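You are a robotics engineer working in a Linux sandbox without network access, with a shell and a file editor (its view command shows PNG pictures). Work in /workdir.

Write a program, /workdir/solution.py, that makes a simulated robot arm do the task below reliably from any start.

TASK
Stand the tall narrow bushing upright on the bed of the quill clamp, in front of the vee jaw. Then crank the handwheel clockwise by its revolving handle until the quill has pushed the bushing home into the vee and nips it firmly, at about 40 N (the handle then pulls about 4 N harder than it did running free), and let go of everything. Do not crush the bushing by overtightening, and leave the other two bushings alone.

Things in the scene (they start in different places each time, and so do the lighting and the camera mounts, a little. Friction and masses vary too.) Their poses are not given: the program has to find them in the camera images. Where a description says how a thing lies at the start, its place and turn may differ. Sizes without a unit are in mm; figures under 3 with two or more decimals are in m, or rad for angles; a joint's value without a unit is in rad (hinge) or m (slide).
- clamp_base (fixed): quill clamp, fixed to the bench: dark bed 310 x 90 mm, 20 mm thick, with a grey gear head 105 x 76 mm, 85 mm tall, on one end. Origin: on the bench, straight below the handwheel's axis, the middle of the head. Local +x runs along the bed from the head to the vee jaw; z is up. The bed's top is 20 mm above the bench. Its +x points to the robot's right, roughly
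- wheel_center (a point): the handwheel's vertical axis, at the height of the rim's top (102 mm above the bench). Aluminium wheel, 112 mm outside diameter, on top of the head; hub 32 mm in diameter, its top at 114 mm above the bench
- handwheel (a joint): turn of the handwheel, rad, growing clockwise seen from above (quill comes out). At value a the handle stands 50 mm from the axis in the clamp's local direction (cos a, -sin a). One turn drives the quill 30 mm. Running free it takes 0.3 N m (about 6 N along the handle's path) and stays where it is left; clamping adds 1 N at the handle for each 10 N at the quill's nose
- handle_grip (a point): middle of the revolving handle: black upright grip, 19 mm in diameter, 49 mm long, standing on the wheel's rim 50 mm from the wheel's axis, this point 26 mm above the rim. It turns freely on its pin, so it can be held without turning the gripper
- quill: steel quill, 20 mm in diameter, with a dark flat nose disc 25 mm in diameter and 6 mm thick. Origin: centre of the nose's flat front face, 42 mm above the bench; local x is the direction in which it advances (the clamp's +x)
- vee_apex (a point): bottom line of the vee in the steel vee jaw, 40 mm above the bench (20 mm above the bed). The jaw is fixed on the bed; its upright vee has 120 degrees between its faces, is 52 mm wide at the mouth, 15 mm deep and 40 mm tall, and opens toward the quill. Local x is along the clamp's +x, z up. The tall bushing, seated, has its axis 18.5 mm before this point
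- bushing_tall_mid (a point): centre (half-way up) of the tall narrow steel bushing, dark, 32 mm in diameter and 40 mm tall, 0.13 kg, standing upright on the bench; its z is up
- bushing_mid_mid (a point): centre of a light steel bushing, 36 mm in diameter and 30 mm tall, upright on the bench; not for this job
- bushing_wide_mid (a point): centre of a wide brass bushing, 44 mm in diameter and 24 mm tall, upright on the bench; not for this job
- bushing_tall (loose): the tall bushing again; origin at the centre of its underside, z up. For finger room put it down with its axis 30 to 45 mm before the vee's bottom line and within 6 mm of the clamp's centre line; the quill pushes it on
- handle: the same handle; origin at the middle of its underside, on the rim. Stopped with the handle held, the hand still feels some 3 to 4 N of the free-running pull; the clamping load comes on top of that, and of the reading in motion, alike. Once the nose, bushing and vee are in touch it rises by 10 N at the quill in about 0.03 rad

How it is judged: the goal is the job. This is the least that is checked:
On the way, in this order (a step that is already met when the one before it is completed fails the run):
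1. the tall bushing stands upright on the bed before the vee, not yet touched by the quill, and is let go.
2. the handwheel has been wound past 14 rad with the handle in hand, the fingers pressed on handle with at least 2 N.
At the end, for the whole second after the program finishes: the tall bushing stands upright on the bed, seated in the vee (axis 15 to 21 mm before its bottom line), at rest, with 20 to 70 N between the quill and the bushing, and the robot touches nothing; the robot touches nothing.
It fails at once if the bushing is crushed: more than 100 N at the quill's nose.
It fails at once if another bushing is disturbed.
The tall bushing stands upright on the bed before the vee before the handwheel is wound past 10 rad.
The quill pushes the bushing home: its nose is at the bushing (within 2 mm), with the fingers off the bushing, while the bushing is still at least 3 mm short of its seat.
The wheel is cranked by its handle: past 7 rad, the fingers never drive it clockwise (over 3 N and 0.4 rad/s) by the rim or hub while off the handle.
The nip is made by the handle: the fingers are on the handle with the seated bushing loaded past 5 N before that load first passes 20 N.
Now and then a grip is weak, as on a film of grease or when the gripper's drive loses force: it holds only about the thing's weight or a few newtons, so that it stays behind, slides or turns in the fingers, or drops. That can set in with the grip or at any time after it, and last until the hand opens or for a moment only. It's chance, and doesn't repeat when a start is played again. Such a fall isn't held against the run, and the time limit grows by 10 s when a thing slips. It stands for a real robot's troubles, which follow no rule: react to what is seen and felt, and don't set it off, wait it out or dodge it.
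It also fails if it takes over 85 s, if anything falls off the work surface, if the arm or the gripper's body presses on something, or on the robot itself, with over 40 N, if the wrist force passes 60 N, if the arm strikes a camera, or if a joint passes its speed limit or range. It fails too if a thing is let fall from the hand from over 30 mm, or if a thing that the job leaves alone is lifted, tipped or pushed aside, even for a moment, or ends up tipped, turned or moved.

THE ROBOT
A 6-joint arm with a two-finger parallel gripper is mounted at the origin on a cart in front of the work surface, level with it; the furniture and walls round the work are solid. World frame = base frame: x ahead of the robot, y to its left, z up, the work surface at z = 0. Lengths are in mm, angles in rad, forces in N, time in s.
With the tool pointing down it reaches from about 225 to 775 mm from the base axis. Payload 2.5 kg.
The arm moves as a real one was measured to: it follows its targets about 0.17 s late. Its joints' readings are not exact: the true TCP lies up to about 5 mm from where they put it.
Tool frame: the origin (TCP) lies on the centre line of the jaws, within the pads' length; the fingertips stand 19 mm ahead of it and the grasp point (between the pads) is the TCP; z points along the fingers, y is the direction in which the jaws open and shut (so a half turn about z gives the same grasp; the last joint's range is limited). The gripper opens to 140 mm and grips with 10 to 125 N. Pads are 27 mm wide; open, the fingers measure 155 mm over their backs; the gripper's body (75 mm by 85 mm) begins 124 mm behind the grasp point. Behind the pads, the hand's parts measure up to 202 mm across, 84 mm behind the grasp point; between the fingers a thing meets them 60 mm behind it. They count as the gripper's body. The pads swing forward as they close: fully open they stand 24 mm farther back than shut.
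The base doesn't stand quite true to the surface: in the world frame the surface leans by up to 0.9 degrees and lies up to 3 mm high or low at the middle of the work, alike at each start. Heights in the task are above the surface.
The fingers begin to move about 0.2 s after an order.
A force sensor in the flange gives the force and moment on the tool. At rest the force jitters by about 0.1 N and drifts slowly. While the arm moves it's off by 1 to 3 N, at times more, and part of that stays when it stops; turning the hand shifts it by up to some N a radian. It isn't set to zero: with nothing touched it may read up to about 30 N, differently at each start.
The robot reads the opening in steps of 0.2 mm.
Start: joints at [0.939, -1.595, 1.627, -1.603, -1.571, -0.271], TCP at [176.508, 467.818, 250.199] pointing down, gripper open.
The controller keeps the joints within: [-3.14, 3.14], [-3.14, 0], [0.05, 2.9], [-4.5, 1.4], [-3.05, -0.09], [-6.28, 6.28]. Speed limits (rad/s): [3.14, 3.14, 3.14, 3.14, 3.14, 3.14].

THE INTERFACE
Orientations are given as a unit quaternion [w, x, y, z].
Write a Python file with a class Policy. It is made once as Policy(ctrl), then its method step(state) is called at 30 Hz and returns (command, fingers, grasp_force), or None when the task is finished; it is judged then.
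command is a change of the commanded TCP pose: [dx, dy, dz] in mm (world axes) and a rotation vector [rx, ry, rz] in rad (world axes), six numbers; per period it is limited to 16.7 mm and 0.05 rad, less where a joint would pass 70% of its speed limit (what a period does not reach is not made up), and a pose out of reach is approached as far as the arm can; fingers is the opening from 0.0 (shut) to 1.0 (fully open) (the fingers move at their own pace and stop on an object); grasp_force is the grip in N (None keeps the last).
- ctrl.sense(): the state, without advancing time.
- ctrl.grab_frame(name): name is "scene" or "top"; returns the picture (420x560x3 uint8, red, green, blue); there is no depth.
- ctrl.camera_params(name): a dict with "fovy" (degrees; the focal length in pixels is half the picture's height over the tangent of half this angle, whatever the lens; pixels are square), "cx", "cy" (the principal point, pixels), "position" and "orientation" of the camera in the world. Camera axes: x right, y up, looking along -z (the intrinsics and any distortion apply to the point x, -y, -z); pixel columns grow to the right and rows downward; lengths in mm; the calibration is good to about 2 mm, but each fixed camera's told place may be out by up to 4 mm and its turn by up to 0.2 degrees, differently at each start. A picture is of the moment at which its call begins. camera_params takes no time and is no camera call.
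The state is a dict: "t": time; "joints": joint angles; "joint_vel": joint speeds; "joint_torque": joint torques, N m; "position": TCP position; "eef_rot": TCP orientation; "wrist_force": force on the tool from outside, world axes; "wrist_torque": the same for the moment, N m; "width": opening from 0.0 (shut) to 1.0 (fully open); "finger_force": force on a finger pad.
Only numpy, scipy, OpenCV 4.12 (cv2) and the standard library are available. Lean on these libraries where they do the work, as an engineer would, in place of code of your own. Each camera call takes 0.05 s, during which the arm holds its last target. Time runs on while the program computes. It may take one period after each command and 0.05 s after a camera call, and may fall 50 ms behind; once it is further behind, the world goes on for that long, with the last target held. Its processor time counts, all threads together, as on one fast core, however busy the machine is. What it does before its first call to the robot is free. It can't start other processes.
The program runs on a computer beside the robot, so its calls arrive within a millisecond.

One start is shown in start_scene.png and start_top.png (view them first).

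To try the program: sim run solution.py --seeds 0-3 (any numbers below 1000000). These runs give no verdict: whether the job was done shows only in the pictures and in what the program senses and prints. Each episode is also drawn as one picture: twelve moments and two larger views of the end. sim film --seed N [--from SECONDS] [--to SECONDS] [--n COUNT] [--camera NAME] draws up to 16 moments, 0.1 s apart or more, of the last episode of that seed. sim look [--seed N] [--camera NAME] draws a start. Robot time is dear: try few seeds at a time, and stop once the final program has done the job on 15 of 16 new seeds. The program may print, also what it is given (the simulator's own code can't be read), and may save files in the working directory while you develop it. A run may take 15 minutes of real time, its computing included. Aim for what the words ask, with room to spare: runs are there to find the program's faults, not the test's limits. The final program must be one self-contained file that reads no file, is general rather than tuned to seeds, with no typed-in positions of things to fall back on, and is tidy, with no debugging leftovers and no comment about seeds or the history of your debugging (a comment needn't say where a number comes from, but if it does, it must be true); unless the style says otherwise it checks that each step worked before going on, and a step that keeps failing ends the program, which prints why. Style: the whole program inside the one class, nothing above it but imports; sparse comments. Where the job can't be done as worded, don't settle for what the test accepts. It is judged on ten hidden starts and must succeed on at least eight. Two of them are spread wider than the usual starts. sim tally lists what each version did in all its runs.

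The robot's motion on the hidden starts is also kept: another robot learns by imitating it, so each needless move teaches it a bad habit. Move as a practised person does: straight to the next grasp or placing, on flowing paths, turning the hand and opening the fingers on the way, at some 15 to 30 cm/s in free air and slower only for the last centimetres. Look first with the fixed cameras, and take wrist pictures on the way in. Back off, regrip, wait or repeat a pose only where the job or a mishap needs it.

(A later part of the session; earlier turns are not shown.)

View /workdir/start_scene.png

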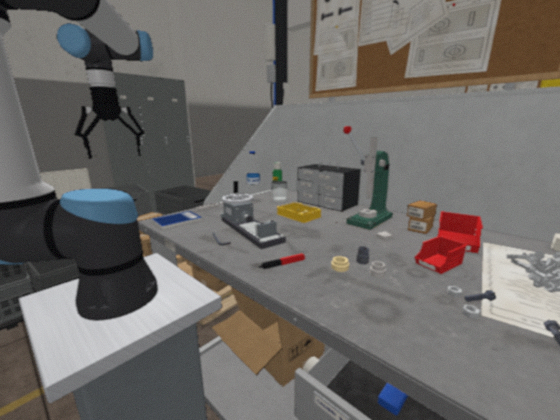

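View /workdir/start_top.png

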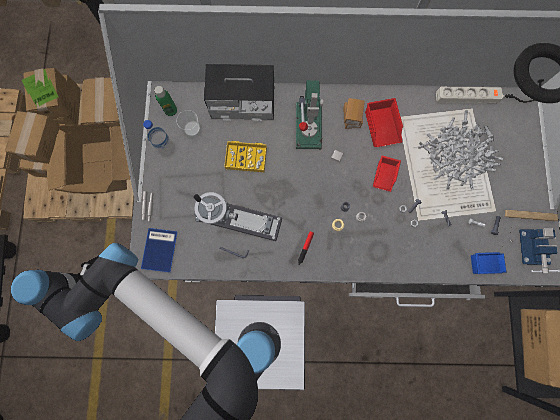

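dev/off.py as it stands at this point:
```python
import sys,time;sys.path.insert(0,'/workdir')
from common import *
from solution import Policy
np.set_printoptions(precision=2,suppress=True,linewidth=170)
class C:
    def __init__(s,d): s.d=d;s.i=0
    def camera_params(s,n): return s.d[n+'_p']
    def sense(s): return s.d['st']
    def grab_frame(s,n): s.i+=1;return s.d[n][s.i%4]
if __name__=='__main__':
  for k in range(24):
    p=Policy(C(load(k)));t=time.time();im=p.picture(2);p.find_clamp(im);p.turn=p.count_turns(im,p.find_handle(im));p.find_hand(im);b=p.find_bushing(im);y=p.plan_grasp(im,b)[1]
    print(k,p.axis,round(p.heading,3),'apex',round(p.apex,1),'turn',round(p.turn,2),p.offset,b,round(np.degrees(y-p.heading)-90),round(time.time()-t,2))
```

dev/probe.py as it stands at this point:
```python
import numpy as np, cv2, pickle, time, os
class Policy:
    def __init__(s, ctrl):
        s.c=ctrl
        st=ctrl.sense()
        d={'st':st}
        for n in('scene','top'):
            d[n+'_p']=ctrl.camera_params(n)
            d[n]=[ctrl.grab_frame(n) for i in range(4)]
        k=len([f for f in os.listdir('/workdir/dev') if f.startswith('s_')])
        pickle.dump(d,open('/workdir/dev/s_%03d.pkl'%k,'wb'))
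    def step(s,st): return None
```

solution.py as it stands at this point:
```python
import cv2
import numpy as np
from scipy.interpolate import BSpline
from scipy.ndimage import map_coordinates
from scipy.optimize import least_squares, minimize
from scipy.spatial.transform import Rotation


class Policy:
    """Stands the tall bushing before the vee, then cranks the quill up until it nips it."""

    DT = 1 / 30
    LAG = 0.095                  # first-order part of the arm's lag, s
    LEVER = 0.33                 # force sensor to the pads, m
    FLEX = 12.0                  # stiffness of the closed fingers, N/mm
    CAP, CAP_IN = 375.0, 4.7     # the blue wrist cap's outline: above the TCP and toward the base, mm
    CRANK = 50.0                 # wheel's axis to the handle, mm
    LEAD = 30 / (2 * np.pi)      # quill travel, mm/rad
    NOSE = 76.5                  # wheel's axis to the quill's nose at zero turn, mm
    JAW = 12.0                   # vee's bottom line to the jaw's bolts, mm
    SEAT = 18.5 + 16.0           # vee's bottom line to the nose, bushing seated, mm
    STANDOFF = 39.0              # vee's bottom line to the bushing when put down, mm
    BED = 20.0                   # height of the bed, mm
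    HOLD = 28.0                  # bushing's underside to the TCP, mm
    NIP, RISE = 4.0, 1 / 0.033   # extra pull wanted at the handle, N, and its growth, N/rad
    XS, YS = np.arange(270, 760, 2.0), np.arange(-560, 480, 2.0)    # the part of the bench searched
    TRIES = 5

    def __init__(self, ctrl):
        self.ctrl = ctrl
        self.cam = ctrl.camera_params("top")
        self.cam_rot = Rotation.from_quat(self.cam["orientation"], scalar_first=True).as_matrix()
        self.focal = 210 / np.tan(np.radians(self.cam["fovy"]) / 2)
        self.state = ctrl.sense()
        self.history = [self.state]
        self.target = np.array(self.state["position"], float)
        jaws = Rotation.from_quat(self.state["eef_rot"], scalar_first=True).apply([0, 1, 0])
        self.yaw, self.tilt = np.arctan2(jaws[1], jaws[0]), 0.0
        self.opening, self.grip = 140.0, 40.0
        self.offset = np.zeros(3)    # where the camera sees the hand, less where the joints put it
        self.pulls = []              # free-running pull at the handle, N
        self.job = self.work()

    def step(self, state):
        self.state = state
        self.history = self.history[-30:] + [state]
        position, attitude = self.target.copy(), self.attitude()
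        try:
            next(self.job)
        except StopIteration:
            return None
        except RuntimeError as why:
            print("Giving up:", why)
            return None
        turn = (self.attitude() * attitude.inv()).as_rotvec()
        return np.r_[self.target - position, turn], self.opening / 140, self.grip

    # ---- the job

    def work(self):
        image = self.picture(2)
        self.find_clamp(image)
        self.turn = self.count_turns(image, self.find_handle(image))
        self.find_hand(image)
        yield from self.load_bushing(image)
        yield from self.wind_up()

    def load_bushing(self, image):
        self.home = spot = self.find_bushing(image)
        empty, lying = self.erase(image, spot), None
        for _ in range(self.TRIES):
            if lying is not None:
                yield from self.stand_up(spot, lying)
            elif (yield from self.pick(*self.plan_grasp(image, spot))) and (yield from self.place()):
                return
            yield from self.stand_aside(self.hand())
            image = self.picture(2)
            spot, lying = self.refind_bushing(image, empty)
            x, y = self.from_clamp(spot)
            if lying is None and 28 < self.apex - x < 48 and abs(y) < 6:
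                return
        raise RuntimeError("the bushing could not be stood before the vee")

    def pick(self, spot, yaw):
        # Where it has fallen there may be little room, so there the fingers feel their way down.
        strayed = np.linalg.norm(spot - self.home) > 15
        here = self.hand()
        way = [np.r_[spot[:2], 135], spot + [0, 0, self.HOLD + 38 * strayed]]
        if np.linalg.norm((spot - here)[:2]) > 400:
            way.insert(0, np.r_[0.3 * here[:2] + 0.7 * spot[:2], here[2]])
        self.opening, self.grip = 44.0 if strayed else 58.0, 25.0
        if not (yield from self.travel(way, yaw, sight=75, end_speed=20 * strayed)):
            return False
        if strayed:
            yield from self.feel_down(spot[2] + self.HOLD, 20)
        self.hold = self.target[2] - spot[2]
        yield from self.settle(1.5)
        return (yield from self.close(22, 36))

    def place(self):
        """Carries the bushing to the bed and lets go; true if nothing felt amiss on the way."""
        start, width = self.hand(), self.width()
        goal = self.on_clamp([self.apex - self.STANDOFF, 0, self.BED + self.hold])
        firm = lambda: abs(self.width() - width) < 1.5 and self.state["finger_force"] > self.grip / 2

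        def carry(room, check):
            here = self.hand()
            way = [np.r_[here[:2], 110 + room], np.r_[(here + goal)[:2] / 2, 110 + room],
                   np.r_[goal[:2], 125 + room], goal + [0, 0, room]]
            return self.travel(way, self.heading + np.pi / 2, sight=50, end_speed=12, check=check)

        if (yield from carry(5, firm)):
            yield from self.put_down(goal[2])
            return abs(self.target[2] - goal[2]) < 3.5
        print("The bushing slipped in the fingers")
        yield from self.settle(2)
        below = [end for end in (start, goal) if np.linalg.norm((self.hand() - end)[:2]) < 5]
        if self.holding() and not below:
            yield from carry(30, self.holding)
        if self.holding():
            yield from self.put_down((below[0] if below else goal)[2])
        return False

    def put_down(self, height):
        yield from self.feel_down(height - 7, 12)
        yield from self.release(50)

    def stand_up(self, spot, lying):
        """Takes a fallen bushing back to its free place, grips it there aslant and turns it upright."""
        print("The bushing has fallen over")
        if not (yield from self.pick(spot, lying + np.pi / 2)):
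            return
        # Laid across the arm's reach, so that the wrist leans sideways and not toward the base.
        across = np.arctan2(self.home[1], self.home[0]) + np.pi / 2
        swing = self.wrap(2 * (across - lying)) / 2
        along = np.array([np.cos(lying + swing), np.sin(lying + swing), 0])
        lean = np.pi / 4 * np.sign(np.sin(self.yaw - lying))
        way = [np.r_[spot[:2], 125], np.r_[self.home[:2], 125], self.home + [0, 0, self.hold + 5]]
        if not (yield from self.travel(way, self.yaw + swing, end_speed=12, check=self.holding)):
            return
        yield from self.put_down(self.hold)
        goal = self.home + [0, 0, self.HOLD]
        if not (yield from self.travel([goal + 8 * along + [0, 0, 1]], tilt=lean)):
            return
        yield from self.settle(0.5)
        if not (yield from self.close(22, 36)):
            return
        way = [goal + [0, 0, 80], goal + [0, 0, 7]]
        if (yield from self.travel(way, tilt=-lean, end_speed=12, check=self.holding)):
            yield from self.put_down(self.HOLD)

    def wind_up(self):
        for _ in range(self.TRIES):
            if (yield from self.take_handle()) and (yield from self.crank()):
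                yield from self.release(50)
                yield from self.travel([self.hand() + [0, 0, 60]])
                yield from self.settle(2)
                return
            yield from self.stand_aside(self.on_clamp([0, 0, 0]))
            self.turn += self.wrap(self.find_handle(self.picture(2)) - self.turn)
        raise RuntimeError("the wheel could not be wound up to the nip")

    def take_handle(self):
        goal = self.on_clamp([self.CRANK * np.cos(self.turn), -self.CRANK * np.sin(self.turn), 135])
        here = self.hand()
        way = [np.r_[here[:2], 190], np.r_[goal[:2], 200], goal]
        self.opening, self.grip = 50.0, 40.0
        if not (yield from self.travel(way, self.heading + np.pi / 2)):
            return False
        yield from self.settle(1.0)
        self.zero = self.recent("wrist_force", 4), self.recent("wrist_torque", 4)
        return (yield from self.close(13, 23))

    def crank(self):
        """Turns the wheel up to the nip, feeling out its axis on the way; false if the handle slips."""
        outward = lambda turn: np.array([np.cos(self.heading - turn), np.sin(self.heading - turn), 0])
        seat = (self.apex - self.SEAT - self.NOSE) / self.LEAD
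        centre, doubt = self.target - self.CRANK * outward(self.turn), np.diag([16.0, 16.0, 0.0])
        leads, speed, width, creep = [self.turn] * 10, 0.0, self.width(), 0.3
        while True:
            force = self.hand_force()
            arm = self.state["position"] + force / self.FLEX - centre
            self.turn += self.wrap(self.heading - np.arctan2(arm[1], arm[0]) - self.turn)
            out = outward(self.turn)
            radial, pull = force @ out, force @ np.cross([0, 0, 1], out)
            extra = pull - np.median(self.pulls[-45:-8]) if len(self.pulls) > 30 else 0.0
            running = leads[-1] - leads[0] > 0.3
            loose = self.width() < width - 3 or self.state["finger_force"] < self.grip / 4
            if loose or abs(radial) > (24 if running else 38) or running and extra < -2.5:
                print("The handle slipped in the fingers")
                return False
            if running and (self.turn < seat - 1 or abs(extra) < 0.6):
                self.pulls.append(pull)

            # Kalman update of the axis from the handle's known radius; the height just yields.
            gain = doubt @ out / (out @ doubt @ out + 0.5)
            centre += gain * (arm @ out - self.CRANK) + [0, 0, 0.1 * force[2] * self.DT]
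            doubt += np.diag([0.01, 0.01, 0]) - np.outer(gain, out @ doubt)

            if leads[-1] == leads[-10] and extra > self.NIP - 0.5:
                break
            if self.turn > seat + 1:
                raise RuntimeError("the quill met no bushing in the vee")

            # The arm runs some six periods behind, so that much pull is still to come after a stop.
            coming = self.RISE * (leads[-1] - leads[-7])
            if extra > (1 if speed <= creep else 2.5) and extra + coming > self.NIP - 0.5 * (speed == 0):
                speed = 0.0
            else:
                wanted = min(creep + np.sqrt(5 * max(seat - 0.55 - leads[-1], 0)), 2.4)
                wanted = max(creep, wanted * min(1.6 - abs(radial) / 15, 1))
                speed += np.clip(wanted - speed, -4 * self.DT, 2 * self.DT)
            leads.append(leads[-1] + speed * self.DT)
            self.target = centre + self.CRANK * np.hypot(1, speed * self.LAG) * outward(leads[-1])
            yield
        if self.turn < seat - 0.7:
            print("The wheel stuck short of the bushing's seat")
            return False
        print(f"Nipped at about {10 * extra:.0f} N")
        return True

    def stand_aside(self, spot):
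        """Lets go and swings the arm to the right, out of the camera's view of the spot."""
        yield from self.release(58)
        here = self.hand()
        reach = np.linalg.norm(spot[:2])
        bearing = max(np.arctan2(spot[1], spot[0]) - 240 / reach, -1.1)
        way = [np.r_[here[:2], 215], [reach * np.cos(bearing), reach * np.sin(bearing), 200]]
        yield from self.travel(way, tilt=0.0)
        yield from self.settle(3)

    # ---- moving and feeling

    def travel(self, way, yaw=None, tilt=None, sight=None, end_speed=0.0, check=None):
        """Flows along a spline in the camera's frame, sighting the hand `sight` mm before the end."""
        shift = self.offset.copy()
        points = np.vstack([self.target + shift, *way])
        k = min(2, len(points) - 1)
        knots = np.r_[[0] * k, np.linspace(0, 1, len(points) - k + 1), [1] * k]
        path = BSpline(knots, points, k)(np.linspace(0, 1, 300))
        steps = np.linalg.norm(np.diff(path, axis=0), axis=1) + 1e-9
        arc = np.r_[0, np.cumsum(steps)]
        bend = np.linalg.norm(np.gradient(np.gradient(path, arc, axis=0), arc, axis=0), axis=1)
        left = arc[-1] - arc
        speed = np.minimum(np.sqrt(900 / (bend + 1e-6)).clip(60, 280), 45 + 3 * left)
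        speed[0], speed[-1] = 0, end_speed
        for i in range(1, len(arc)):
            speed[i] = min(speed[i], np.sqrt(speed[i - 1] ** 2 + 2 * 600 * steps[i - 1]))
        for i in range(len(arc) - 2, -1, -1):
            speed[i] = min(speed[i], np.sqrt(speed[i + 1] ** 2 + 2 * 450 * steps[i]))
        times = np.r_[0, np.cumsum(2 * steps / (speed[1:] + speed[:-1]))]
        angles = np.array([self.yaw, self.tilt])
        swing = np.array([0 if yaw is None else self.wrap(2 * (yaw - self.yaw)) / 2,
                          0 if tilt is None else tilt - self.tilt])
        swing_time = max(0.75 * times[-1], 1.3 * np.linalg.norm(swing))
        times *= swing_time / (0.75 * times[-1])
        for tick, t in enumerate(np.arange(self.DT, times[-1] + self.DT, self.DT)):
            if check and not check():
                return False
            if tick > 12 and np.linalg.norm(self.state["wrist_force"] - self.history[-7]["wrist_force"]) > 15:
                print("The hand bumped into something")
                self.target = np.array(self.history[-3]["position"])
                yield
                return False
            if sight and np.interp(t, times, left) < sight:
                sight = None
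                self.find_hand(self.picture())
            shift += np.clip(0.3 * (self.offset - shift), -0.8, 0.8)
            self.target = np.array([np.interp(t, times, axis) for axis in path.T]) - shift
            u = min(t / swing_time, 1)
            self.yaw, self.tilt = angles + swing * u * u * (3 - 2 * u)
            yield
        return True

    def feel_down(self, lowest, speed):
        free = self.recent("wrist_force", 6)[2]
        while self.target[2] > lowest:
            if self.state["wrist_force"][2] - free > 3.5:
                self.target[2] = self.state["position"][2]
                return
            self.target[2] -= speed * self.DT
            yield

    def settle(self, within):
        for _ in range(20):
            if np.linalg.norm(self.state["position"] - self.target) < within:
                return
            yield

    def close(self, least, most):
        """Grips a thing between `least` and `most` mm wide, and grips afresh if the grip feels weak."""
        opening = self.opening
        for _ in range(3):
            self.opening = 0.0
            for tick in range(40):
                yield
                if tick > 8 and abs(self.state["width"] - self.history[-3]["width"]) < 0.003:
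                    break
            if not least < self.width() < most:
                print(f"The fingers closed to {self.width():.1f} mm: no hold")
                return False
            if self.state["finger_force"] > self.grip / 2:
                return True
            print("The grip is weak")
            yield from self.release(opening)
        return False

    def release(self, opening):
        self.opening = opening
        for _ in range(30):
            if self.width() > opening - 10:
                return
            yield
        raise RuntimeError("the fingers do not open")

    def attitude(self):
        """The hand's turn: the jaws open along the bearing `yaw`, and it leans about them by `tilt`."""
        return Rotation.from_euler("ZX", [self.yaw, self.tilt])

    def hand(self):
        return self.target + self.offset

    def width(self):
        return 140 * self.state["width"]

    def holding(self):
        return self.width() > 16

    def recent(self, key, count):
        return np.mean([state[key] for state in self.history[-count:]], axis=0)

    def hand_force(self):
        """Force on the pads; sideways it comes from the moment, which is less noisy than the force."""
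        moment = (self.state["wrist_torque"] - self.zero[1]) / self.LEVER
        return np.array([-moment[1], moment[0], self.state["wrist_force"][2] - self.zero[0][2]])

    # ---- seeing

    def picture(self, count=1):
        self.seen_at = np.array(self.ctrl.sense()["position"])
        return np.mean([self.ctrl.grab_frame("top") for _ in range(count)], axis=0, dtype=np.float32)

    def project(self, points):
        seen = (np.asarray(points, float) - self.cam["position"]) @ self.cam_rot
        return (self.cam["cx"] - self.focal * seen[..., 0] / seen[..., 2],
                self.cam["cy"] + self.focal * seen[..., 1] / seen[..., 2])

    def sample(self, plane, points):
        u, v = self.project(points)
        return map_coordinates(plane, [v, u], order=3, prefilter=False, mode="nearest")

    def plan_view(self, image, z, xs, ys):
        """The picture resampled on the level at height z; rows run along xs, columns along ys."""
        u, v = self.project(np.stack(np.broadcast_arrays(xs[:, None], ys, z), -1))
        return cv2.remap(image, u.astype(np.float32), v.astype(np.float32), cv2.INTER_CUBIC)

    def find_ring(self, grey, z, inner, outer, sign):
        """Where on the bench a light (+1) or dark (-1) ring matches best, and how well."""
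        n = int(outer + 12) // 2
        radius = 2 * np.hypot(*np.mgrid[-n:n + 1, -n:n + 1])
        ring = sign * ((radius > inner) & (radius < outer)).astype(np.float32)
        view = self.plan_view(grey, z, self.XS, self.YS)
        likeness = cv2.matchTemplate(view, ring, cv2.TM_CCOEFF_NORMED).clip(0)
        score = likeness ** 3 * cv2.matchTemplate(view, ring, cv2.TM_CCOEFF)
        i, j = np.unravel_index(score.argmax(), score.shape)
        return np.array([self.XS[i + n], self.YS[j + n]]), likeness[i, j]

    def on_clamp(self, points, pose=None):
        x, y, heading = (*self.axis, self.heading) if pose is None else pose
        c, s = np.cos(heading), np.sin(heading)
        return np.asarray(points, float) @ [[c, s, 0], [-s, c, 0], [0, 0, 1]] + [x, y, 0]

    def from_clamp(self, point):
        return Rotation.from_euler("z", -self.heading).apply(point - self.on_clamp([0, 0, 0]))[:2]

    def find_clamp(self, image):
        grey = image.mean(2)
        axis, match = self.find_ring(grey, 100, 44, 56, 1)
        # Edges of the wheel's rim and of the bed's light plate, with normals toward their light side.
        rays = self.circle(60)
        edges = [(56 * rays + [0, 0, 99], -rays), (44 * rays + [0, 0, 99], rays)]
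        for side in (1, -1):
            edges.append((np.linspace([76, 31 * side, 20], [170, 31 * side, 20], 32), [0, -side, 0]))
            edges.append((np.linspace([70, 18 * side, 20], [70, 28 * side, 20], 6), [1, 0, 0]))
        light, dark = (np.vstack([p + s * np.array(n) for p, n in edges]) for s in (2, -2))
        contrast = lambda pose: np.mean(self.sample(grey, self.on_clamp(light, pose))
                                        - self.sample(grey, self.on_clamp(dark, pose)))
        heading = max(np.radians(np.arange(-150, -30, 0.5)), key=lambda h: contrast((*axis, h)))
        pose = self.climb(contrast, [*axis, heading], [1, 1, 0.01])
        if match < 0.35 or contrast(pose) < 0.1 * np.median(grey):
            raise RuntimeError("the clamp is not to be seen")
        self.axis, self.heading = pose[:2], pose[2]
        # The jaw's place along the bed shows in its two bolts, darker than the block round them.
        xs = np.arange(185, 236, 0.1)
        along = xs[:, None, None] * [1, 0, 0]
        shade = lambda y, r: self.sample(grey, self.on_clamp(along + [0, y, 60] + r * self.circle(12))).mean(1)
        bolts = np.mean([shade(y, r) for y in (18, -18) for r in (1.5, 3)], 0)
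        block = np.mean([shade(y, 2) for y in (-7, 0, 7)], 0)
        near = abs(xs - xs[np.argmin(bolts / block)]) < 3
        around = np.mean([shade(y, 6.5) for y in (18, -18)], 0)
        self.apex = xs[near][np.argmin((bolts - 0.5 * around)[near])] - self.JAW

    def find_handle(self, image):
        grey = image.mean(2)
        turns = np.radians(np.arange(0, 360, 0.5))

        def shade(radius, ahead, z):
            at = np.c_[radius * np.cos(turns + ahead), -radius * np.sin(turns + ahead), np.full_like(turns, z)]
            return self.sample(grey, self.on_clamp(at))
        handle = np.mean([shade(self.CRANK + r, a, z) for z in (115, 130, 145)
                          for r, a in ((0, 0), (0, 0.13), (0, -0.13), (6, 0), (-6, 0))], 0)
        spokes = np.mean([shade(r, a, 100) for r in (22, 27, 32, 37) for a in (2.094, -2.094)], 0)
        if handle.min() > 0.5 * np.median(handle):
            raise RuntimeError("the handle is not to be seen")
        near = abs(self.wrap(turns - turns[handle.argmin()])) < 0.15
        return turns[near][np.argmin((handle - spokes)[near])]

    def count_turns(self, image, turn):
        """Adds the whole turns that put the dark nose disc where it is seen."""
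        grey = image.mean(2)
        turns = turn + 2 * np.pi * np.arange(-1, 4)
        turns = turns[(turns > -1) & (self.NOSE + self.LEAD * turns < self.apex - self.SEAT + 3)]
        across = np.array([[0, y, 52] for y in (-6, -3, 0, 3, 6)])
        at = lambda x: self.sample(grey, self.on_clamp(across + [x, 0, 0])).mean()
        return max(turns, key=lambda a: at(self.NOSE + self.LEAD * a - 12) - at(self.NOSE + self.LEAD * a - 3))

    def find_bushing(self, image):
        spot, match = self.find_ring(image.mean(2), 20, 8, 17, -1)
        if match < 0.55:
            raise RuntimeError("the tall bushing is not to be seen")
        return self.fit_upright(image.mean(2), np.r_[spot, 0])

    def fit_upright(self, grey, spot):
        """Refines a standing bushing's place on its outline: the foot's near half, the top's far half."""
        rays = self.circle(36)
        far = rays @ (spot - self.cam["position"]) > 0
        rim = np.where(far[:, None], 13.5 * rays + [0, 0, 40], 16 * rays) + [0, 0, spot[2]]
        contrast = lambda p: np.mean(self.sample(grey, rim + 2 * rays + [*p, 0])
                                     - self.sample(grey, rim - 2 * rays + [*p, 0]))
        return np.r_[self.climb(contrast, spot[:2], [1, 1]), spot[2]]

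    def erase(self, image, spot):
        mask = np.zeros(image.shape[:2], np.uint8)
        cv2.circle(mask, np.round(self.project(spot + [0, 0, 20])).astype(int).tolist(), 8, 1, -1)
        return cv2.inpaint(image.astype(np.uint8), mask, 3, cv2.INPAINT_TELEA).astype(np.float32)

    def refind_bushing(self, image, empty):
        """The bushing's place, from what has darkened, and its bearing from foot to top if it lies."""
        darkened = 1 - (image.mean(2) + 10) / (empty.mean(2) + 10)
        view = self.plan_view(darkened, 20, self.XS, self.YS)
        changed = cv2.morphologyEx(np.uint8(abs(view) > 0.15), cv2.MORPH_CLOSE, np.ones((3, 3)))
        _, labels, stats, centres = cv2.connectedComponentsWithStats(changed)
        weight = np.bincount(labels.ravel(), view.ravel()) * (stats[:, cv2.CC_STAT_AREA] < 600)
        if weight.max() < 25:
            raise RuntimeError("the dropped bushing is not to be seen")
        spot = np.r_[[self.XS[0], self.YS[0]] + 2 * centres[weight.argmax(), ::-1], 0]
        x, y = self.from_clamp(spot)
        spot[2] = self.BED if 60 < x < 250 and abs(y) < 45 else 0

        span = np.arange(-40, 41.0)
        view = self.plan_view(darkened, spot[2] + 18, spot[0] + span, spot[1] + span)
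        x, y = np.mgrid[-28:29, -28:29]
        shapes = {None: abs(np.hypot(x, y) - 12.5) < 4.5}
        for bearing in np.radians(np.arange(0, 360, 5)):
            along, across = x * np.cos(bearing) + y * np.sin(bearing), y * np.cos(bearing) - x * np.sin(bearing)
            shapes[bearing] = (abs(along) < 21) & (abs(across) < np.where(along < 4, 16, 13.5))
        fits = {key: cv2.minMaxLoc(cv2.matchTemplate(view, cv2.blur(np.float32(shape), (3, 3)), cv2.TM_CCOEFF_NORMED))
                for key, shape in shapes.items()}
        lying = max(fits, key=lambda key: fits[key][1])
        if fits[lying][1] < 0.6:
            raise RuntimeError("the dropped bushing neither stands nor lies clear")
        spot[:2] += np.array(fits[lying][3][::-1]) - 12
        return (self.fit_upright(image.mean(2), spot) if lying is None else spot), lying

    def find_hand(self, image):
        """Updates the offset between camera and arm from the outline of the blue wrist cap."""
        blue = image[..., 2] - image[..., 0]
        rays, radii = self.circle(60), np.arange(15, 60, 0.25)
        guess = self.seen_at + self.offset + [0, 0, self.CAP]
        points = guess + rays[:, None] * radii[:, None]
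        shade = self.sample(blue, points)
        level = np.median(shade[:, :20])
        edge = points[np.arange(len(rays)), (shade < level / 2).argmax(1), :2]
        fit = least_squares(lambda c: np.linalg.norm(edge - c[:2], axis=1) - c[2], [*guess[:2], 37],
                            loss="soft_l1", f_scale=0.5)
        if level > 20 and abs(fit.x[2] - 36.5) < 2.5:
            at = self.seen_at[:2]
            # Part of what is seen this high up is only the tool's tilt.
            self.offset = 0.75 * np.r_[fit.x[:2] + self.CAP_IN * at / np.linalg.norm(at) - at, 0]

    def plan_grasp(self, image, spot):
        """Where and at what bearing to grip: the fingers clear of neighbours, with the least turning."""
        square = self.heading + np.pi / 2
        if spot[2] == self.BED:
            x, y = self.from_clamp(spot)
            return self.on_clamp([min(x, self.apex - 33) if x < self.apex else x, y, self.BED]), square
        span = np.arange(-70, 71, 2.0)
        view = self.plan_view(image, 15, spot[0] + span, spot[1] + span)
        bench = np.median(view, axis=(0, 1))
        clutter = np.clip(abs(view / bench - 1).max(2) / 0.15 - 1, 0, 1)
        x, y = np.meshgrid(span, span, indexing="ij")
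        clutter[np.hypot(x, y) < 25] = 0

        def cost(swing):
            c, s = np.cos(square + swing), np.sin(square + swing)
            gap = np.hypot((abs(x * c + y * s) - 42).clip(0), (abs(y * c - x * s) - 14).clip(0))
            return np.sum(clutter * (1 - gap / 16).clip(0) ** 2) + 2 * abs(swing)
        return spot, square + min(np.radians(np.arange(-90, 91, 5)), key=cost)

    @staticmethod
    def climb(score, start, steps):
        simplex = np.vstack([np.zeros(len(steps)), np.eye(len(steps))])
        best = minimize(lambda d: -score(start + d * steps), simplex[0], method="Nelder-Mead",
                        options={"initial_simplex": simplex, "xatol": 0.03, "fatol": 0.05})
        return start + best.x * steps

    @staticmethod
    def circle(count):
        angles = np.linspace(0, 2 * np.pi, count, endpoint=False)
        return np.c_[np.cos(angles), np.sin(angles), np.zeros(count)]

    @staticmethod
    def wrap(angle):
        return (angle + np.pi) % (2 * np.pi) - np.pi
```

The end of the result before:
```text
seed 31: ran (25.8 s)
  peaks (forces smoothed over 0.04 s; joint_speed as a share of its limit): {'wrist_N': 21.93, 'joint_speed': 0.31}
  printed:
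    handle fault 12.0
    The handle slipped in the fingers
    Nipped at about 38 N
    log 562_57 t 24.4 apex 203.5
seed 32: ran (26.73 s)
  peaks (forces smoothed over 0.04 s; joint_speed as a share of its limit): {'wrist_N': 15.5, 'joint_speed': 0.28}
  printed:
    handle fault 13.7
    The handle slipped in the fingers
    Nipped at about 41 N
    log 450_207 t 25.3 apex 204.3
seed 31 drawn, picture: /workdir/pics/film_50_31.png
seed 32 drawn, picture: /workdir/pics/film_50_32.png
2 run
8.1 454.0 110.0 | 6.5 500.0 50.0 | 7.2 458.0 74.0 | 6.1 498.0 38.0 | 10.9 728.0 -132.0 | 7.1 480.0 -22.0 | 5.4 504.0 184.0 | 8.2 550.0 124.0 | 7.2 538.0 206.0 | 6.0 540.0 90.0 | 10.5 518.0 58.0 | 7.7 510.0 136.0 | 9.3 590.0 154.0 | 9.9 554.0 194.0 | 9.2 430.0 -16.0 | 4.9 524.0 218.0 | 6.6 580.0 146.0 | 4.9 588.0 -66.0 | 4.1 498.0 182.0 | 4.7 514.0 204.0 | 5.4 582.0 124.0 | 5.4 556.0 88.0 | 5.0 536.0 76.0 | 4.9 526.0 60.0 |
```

```bash
cd /workdir; grep -n "trace" solution.py; awk 'length>120' solution.py; sim run solution.py --seeds 100-107
```

```text
seed 100: ran (59.78 s)
  peaks (forces smoothed over 0.04 s; joint_speed as a share of its limit): {'wrist_N': 10.29, 'joint_speed': 0.36}
  printed:
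    The bushing slipped in the fingers
    The bushing has fallen over
    The bushing has fallen over
    The bushing has fallen over
    The bushing has fallen over
    Giving up: the bushing could not be stood before the vee
seed 101: ran (19.32 s, 0.05 s of it while the program computed)
  peaks (forces smoothed over 0.04 s; joint_speed as a share of its limit): {'wrist_N': 12.42, 'joint_speed': 0.31}
  printed:
    Nipped at about 44 N
seed 102: ran (20.67 s)
  peaks (forces smoothed over 0.04 s; joint_speed as a share of its limit): {'wrist_N': 13.55, 'joint_speed': 0.29}
  printed:
    Nipped at about 40 N
seed 103: ran (22.23 s)
  peaks (forces smoothed over 0.04 s; joint_speed as a share of its limit): {'wrist_N': 14.17, 'joint_speed': 0.44}
  printed:
    Nipped at about 43 N
seed 104: ran (22.33 s)
  peaks (forces smoothed over 0.04 s; joint_speed as a share of its limit): {'wrist_N': 12.13, 'joint_speed': 0.3}
  printed:
    Nipped at about 39 N
seed 105: ran (20.83 s)
  peaks (forces smoothed over 0.04 s; joint_speed as a share of its limit): {'wrist_N': 12.43, 'joint_speed': 0.37}
  printed:
    Nipped at about 43 N
seed 106: ran (22.67 s)
  peaks (forces smoothed over 0.04 s; joint_speed as a share of its limit): {'wrist_N': 22.03, 'joint_speed': 0.36}
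  printed:
    Nipped at about 39 N
seed 107: ran (22.57 s)
  peaks (forces smoothed over 0.04 s; joint_speed as a share of its limit): {'wrist_N': 12.55, 'joint_speed': 0.36}
  printed:
    Nipped at about 39 N
seed 100 drawn, picture: /workdir/pics/film_58_100.png
seed 101 drawn, picture: /workdir/pics/film_58_101.png
seed 102 drawn, picture: /workdir/pics/film_58_102.png
seed 103 drawn, picture: /workdir/pics/film_58_103.png
seed 104 drawn, picture: /workdir/pics/film_58_104.png
seed 105 drawn, picture: /workdir/pics/film_58_105.png
seed 106 drawn, picture: /workdir/pics/film_58_106.png
seed 107 drawn, picture: /workdir/pics/film_58_107.png
8 run
```

View /workdir/pics/film_58_100.png

```bash
cd /workdir; sim film --seed 100 --from 4 --to 22 --n 16; sim film --seed 100 --from 4 --to 34 --n 16 --camera top
```

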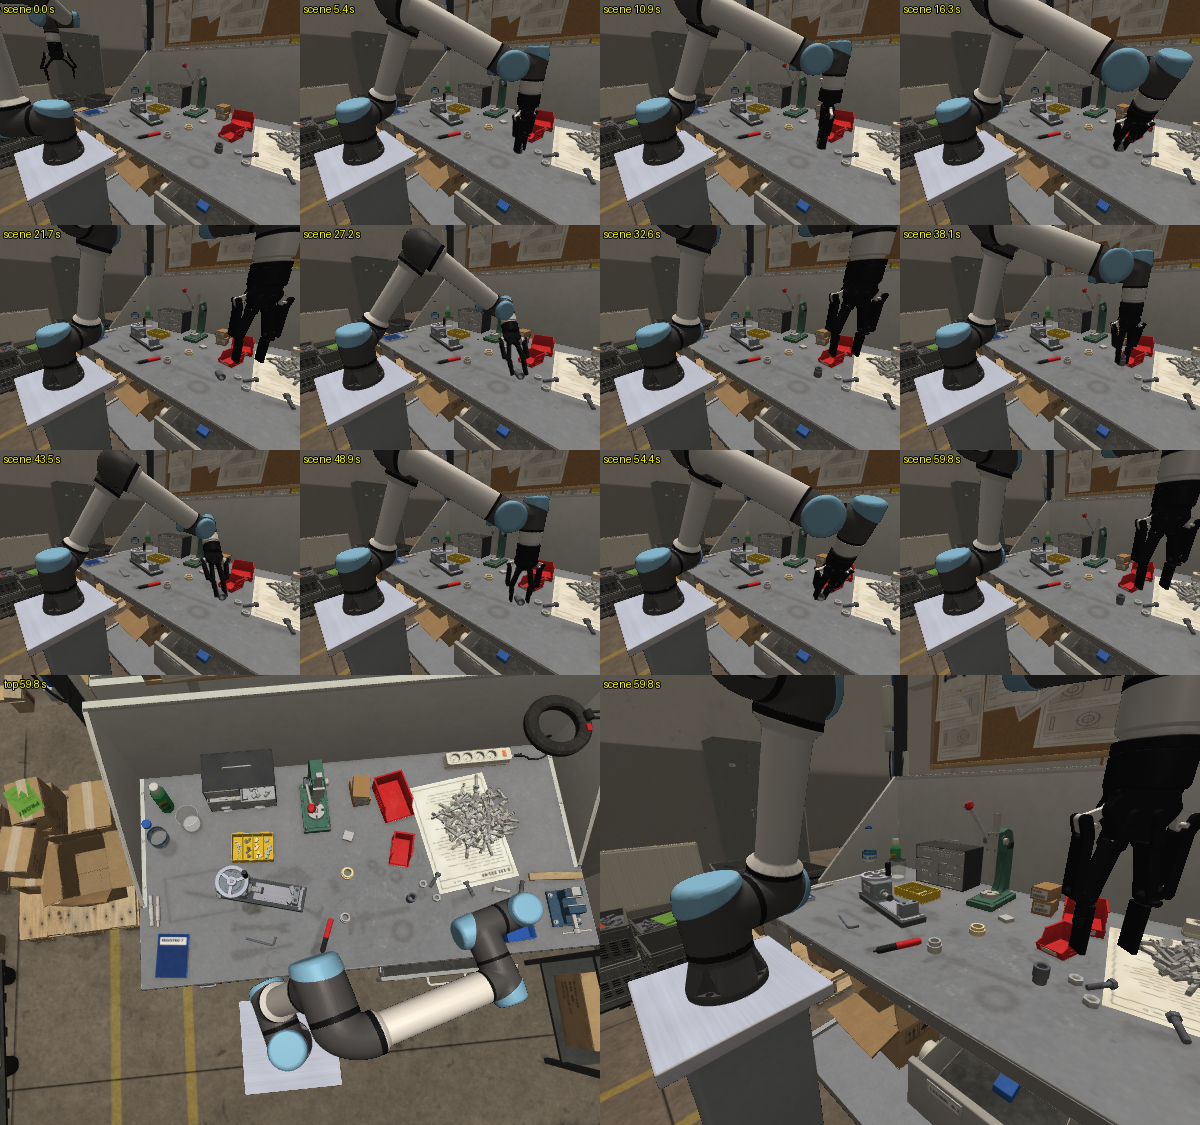

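```text
picture: /workdir/pics/part_2_100.png
picture: /workdir/pics/part_3_100.png
```

View /workdir/pics/part_2_100.png

View /workdir/pics/part_3_100.png

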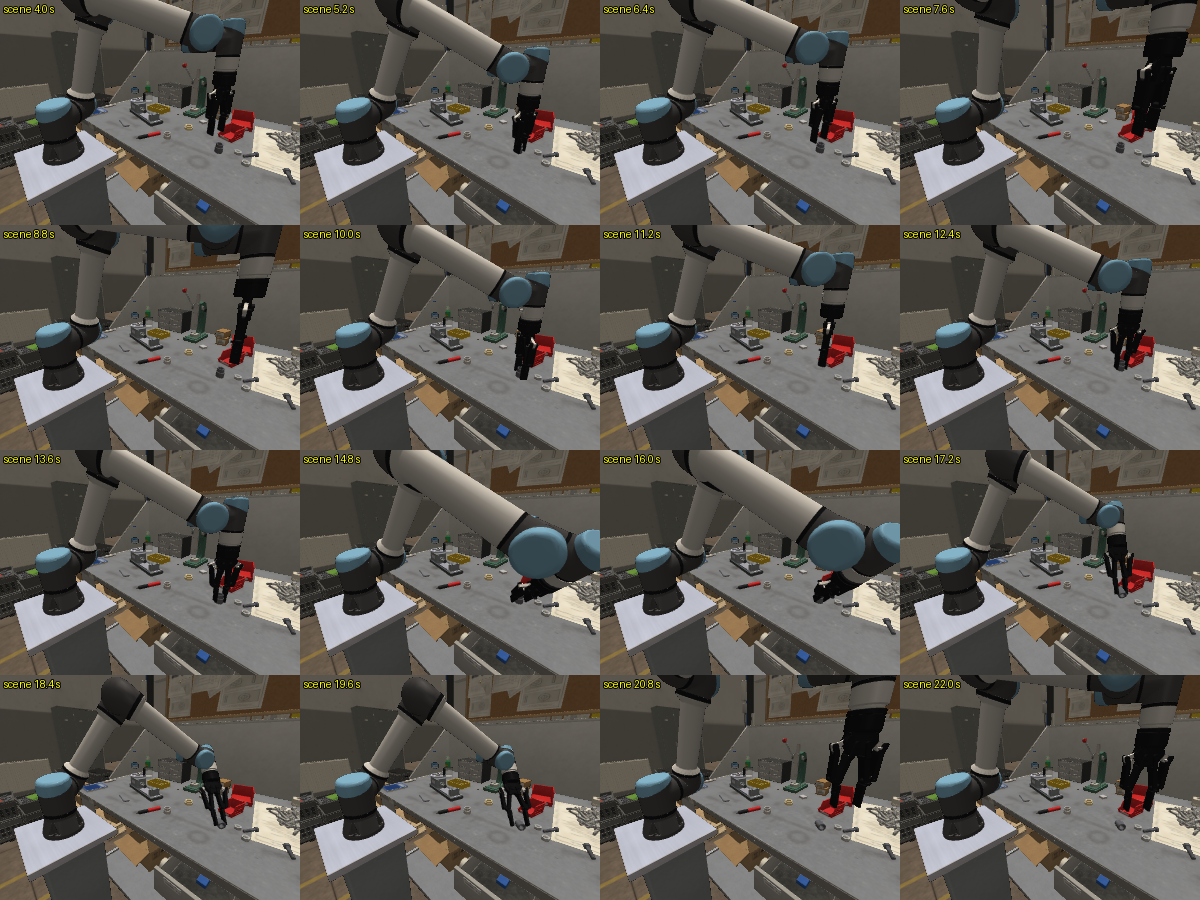

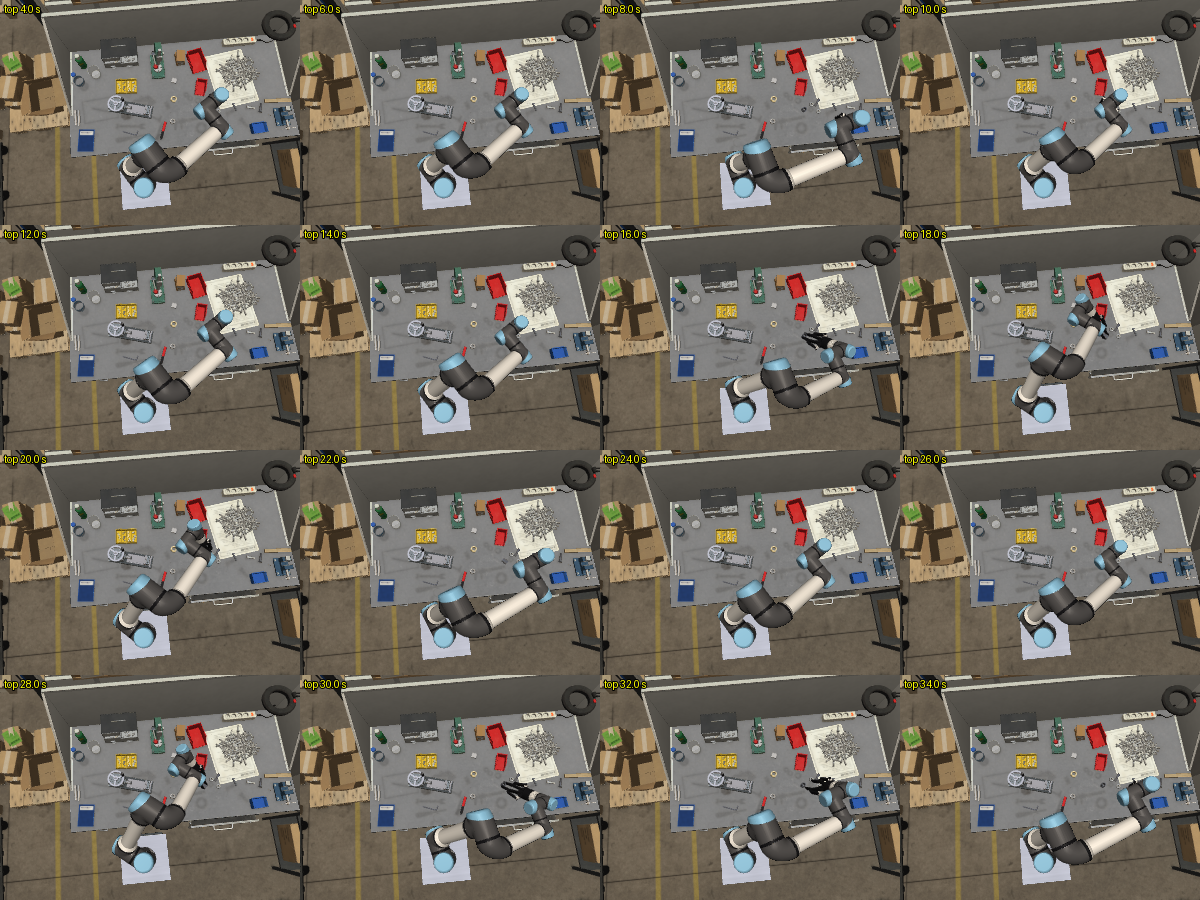

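```bash
cd /workdir; sim run dev/probe.py --seeds 100 | grep -c ran;  sed -i "s/'\/workdir\/dev\/s_%03d.pkl'%k/'\/workdir\/dev\/s_%03d.pkl'%k/" dev/probe.py; sim run dev/probe.py --seeds 200-231 | grep -c ran; ls dev/s_*.pkl | wc -l; python3 - <<'E'
s=open('solution.py').read()
def rep(a,b):
    global s
    assert s.count(a)==1,a
    s=s.replace(a,b)
def between(a,b,new):
    global s
    i=s.index(a);j=s.index(b,i);s=s[:i]+new+s[j:]
between("        x, y = np.mgrid[-28:29","        lying = max(fits",'''        axes = {b: [np.cos(b), np.sin(b), 0] for b in np.radians(np.arange(0, 360, 5))} | {None: [0, 0, 1]}
        fits = {key: cv2.minMaxLoc(cv2.matchTemplate(view, self.silhouette(spot, axis), cv2.TM_CCOEFF_NORMED))
                for key, axis in axes.items()}
''')
rep("self.plan_view(darkened, spot[2] + 18, spot[0] + span, spot[1] + span)","self.plan_view(darkened, spot[2] + 18, spot[0] + span, spot[1] + span)")
rep("        span = np.arange(-40, 41.0)","        span = np.arange(-44, 45.0)")
rep("    def find_hand(",'''    def silhouette(self, spot, axis):
        """The stepped bushing as the camera sees it at the spot, in a 1 mm plan view about its middle."""
        sight = spot - self.cam["position"]
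        rays = Rotation.align_vectors([axis], [[0, 0, 1]])[0].apply(self.circle(24))

        def hull(radius, *ends):
            points = np.vstack([radius * rays + end * np.array(axis) for end in ends])
            flat = (points - points[:, 2:] * sight / sight[2])[:, 1::-1]
            corners = cv2.convexHull(np.int32(np.round(16 * (flat + 32))))
            return cv2.fillConvexPoly(np.zeros((65, 65), np.float32), corners, 1.0, shift=4)
        body = np.maximum(hull(16, -20, 4), hull(13.5, 4, 20))
        return cv2.blur(body - hull(9, -20) * hull(9, 20), (3, 3))

    def find_hand(''')
rep(".tolist(), 8, 1, -1)",".tolist(), 10, 1, -1)")
open('solution.py','w').write(s)
E
cd dev; cat > off2.py <<'E'
from off import *
import solution
rec=[];mm=cv2.minMaxLoc
def spy(a): r=mm(a);rec.append(r[1]);return r
cv2.minMaxLoc=spy
for k in range(len(glob.glob('s_*.pkl'))):
    p=Policy(C(load(k)));im=p.picture(2);p.find_clamp(im);t=p.count_turns(im,p.find_handle(im));h=p.find_bushing(im);m=p.find_ring(im.mean(2),20,8,17,-1)[1];e=p.erase(im,h);y=p.plan_grasp(im,h)[1]
    rec.clear();s,l=p.refind_bushing(p.picture(2),e);print(k,p.axis.round(),'%.2f apex %.1f turn %.2f'%(p.heading,p.apex,t),h[:2].round(),'ring %.2f'%m,'yaw %3.0f'%(np.degrees(y-p.heading)-90),(s-h)[:2],l,'up %.2f lying %.2f'%(rec[-1],max(rec[:-1])))
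for f in ['keep_%s.pkl'%a for a in('lying','a','b','c')]+glob.glob('r_*.pkl'):
    d=pickle.load(open(f,'rb'));p=Policy(C(dict(top_p=d['P']['top'],st=d['log'][0])))
    im=d['pics'][0]['top'].astype(np.float32);p.find_clamp(im);h=p.find_bushing(im);e=p.erase(im,h)
    for P in d['pics'][1:]:
        if P['st']['position'][2]>190:
            rec.clear()
            try: s,l=p.refind_bushing(P['top'].astype(np.float32),e)
            except RuntimeError as x: print(f,x);continue
            r=np.array(rec[:-1]);print(f,round(P['st']['t']),s,l,'up %.2f lying %.3f reversed %.3f'%(rec[-1],r.max(),np.roll(r,36-r.argmax())[np.r_[-4:5]].max()))
E
python3 off2.py
```

```text
1
32
57
0 [505.  74.] -1.31 apex 197.6 turn 5.20 [ 433. -322.] ring 0.82 yaw   0 [-0.06  0.04] None up 0.90 lying 0.68
1 [487. 115.] -1.87 apex 206.3 turn 5.17 [ 574. -220.] ring 0.81 yaw   0 [ 0.08 -0.06] None up 0.94 lying 0.74
2 [417. 117.] -1.53 apex 194.7 turn 5.94 [ 372. -329.] ring 0.83 yaw   0 [ 0.04 -0.05] None up 0.88 lying 0.63
3 [482. 102.] -1.82 apex 202.8 turn 4.09 [ 552. -224.] ring 0.81 yaw  50 [-0.05 -0.08] None up 0.91 lying 0.71
4 [479. 130.] -1.83 apex 201.9 turn 6.48 [ 554. -145.] ring 0.81 yaw   0 [0.03 0.01] None up 0.90 lying 0.68
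5 [539. 169.] -1.71 apex 192.6 turn 3.19 [ 398. -329.] ring 0.83 yaw   0 [ 0.01 -0.  ] None up 0.90 lying 0.69
6 [499. 195.] -1.65 apex 208.3 turn 5.73 [ 414. -270.] ring 0.82 yaw  10 [-0.03  0.01] None up 0.91 lying 0.68
7 [527. 167.] -1.74 apex 197.1 turn 6.20 [ 430. -184.] ring 0.84 yaw  70 [-0.03 -0.09] None up 0.86 lying 0.63
8 [525. 133.] -1.41 apex 204.7 turn 3.08 [ 492. -267.] ring 0.82 yaw   0 [-0.1  -0.04] None up 0.91 lying 0.71
9 [530. 110.] -1.41 apex 207.3 turn 3.41 [ 514. -237.] ring 0.79 yaw   0 [0.02 0.09] None up 0.89 lying 0.71
10 [526.  47.] -1.86 apex 194.8 turn 6.78 [ 609. -191.] ring 0.78 yaw   0 [-0.04 -0.02] None up 0.92 lying 0.73
11 [521. 123.] -1.79 apex 200.5 turn 4.70 [ 435. -360.] ring 0.83 yaw   5 [0. 0.] None up 0.90 lying 0.72
12 [570. 215.] -1.77 apex 197.4 turn 6.58 [ 631. -291.] ring 0.79 yaw -25 [-0.11  0.07] None up 0.92 lying 0.75
13 [563. 177.] -1.72 apex 194.4 turn 6.64 [ 486. -171.] ring 0.84 yaw   0 [0.12 0.1 ] None up 0.92 lying 0.67
14 [451.  45.] -1.36 apex 203.3 turn 4.86 [ 383. -333.] ring 0.82 yaw   0 [ 0.01 -0.06] None up 0.89 lying 0.69
15 [512. 276.] -1.85 apex 201.6 turn 4.83 [ 476. -330.] ring 0.81 yaw   0 [0. 0.] None up 0.92 lying 0.70
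16 [547.  77.] -1.67 apex 203.1 turn 3.17 [ 445. -344.] ring 0.82 yaw   0 [-0.03 -0.04] None up 0.90 lying 0.69
17 [548. -11.] -1.66 apex 196.3 turn 5.94 [ 398. -355.] ring 0.81 yaw  10 [-0.18 -0.16] None up 0.92 lying 0.73
18 [486. 240.] -1.83 apex 207.9 turn 4.90 [ 531. -242.] ring 0.81 yaw   5 [-0.11 -0.09] None up 0.90 lying 0.72
19 [502. 261.] -1.84 apex 197.1 turn 4.24 [ 565. -351.] ring 0.77 yaw -10 [-0.   -0.01] None up 0.90 lying 0.75
20 [528. 158.] -1.56 apex 198.7 turn 5.76 [ 353. -310.] ring 0.79 yaw   0 [-0.08 -0.02] None up 0.87 lying 0.66
21 [541. 151.] -1.83 apex 203.1 turn 6.82 [ 500. -381.] ring 0.78 yaw   0 [ 0.02 -0.02] None up 0.90 lying 0.71
22 [515.   9.] -1.49 apex 200.0 turn 3.19 [ 365. -318.] ring 0.80 yaw   0 [-0.01 -0.07] None up 0.87 lying 0.65
23 [531.  69.] -1.81 apex 203.6 turn 5.86 [ 514. -318.] ring 0.77 yaw   0 [-0.    0.01] None up 0.91 lying 0.71
24 [545. 136.] -1.85 apex 208.0 turn 5.77 [ 452. -469.] ring 0.77 yaw   0 [-0.08 -0.02] None up 0.92 lying 0.74
25 [431. 154.] -1.52 apex 204.2 turn 6.54 [ 635. -195.] ring 0.78 yaw   0 [-0.03  0.03] None up 0.92 lying 0.75
26 [522.   2.] -1.46 apex 197.9 turn 3.84 [ 467. -315.] ring 0.85 yaw   0 [-0.15  0.09] None up 0.92 lying 0.71
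27 [570. 226.] -1.77 apex 202.4 turn 3.23 [ 515. -461.] ring 0.74 yaw -50 [ 0.   -0.03] None up 0.90 lying 0.73
28 [562. 203.] -1.74 apex 197.7 turn 5.85 [ 333. -282.] ring 0.83 yaw   0 [ 0.03 -0.01] None up 0.89 lying 0.67
29 [550. 170.] -1.74 apex 192.3 turn 6.87 [ 494. -293.] ring 0.80 yaw   0 [-0.05  0.07] None up 0.91 lying 0.71
30 [498.  90.] -1.76 apex 199.5 turn 4.56 [ 519. -371.] ring 0.76 yaw  -5 [ 0.21 -0.17] None up 0.91 lying 0.75
31 [554. 173.] -1.69 apex 205.7 turn 5.50 [ 479. -336.] ring 0.82 yaw   0 [ 0.01 -0.05] None up 0.91 lying 0.70
32 [481. 159.] -1.53 apex 205.9 turn 5.65 [ 371. -362.] ring 0.79 yaw   0 [ 0.02 -0.03] None up 0.88 lying 0.70
33 [464. 168.] -1.55 apex 207.7 turn 4.08 [ 441. -227.] ring 0.84 yaw   0 [-0.12 -0.03] None up 0.91 lying 0.68
34 [539.  99.] -1.87 apex 194.1 turn 3.44 [ 459. -200.] ring 0.84 yaw   0 [0.06 0.11] None up 0.91 lying 0.68
35 [474. 110.] -1.51 apex 193.1 turn 6.24 [ 370. -418.] ring 0.79 yaw   0 [0.06 0.12] None up 0.89 lying 0.70
36 [517. 159.] -1.49 apex 197.6 turn 3.41 [ 369. -370.] ring 0.81 yaw   0 [-0.04 -0.04] None up 0.88 lying 0.66
37 [496.  70.] -1.41 apex 195.2 turn 3.94 [ 483. -369.] ring 0.78 yaw   0 [0.   0.01] None up 0.92 lying 0.72
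38 [478. 264.] -1.64 apex 199.4 turn 4.06 [ 573. -293.] ring 0.79 yaw   0 [ 0.02 -0.04] None up 0.92 lying 0.73
39 [526.  11.] -1.34 apex 200.1 turn 4.82 [ 363. -284.] ring 0.83 yaw  10 [-0.01  0.  ] None up 0.87 lying 0.67
40 [483. 163.] -1.37 apex 200.7 turn 6.50 [ 441. -313.] ring 0.85 yaw  10 [-0.14 -0.07] None up 0.91 lying 0.70
41 [449. 205.] -1.52 apex 203.0 turn 3.12 [ 351. -395.] ring 0.83 yaw  50 [-0.04 -0.07] None up 0.91 lying 0.73
42 [513. 127.] -1.50 apex 195.5 turn 5.92 [ 429. -267.] ring 0.82 yaw   0 [0.03 0.05] None up 0.89 lying 0.67
43 [532. 261.] -1.48 apex 196.9 turn 6.61 [ 444. -472.] ring 0.77 yaw   0 [0.13 0.01] None up 0.91 lying 0.75
44 [557.  -1.] -1.28 apex 193.4 turn 5.86 [ 496. -339.] ring 0.79 yaw   0 [0.05 0.02] None up 0.90 lying 0.69
45 [557. -16.] -1.33 apex 198.4 turn 6.39 [ 408. -242.] ring 0.86 yaw   0 [ 0.04 -0.02] None up 0.92 lying 0.68
46 [495. 150.] -1.36 apex 206.7 turn 5.22 [ 456. -326.] ring 0.83 yaw   0 [ 0.12 -0.  ] None up 0.92 lying 0.71
47 [538. 162.] -1.48 apex 198.1 turn 3.39 [ 483. -229.] ring 0.82 yaw -25 [-0.06  0.04] None up 0.92 lying 0.69
48 [544.  23.] -1.69 apex 203.9 turn 4.31 [ 469. -288.] ring 0.83 yaw   0 [0.01 0.06] None up 0.91 lying 0.69
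49 [487. 125.] -1.74 apex 203.0 turn 4.40 [ 610. -179.] ring 0.79 yaw -40 [ 0.02 -0.  ] None up 0.91 lying 0.73
50 [512. 173.] -1.81 apex 204.5 turn 4.39 [ 501. -230.] ring 0.79 yaw   0 [-0.01 -0.07] None up 0.89 lying 0.71
51 [510. 222.] -1.38 apex 201.7 turn 6.17 [ 402. -311.] ring 0.82 yaw -20 [-0.18  0.06] None up 0.91 lying 0.74
52 [468.  94.] -1.66 apex 205.7 turn 3.50 [ 371. -402.] ring 0.80 yaw   0 [-0.02  0.02] None up 0.88 lying 0.69
53 [475. 102.] -1.71 apex 205.8 turn 3.42 [ 508. -215.] ring 0.82 yaw   0 [-0.02 -0.06] None up 0.91 lying 0.74
54 [520. 186.] -1.69 apex 201.4 turn 4.61 [ 470. -299.] ring 0.82 yaw  15 [0.06 0.06] None up 0.92 lying 0.70
55 [517.  17.] -1.28 apex 198.9 turn 4.31 [ 530. -359.] ring 0.76 yaw -35 [-0.    0.01] None up 0.90 lying 0.72
56 [509. 225.] -1.63 apex 201.5 turn 6.70 [ 516. -387.] ring 0.79 yaw -20 [0.06 0.02] None up 0.91 lying 0.70
keep_lying.pkl 8 [ 426.19 -248.06    0.  ] 4.625122517784973 up 0.69 lying 0.900 reversed 0.844
keep_lying.pkl 13 [ 426.48 -247.89    0.  ] 4.625122517784973 up 0.67 lying 0.885 reversed 0.836
keep_a.pkl 7 [ 381.46 -350.09    0.  ] None up 0.91 lying 0.706 reversed 0.674
keep_b.pkl 12 [ 556.5  -108.08   20.  ] None up 0.94 lying 0.723 reversed 0.715
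keep_c.pkl 13 [431.24  45.16  20.  ] None up 0.94 lying 0.661 reversed 0.653
r_479_116.pkl 8 [ 470.79 -159.58    0.  ] 1.7453292519943295 up 0.68 lying 0.875 reversed 0.827
r_479_116.pkl 20 [ 385.55 -342.11    0.  ] None up 0.91 lying 0.695 reversed 0.668
r_479_116.pkl the dropped bushing neither stands nor lies clear
r_503_67.pkl 8 [ 426.64 -246.54    0.  ] 4.625122517784973 up 0.69 lying 0.893 reversed 0.843
r_503_67.pkl 20 [ 356.67 -250.01    0.  ] None up 0.87 lying 0.683 reversed 0.682
r_503_67.pkl the dropped bushing neither stands nor lies clear
r_518_137.pkl 8 [ 632.99 -243.33    0.  ] None up 0.92 lying 0.725 reversed 0.714
r_562_57.pkl 14 [648.03  64.34   0.  ] None up 0.61 lying 0.599 reversed 0.585
r_450_207.pkl the dropped bushing is not to be seen
```

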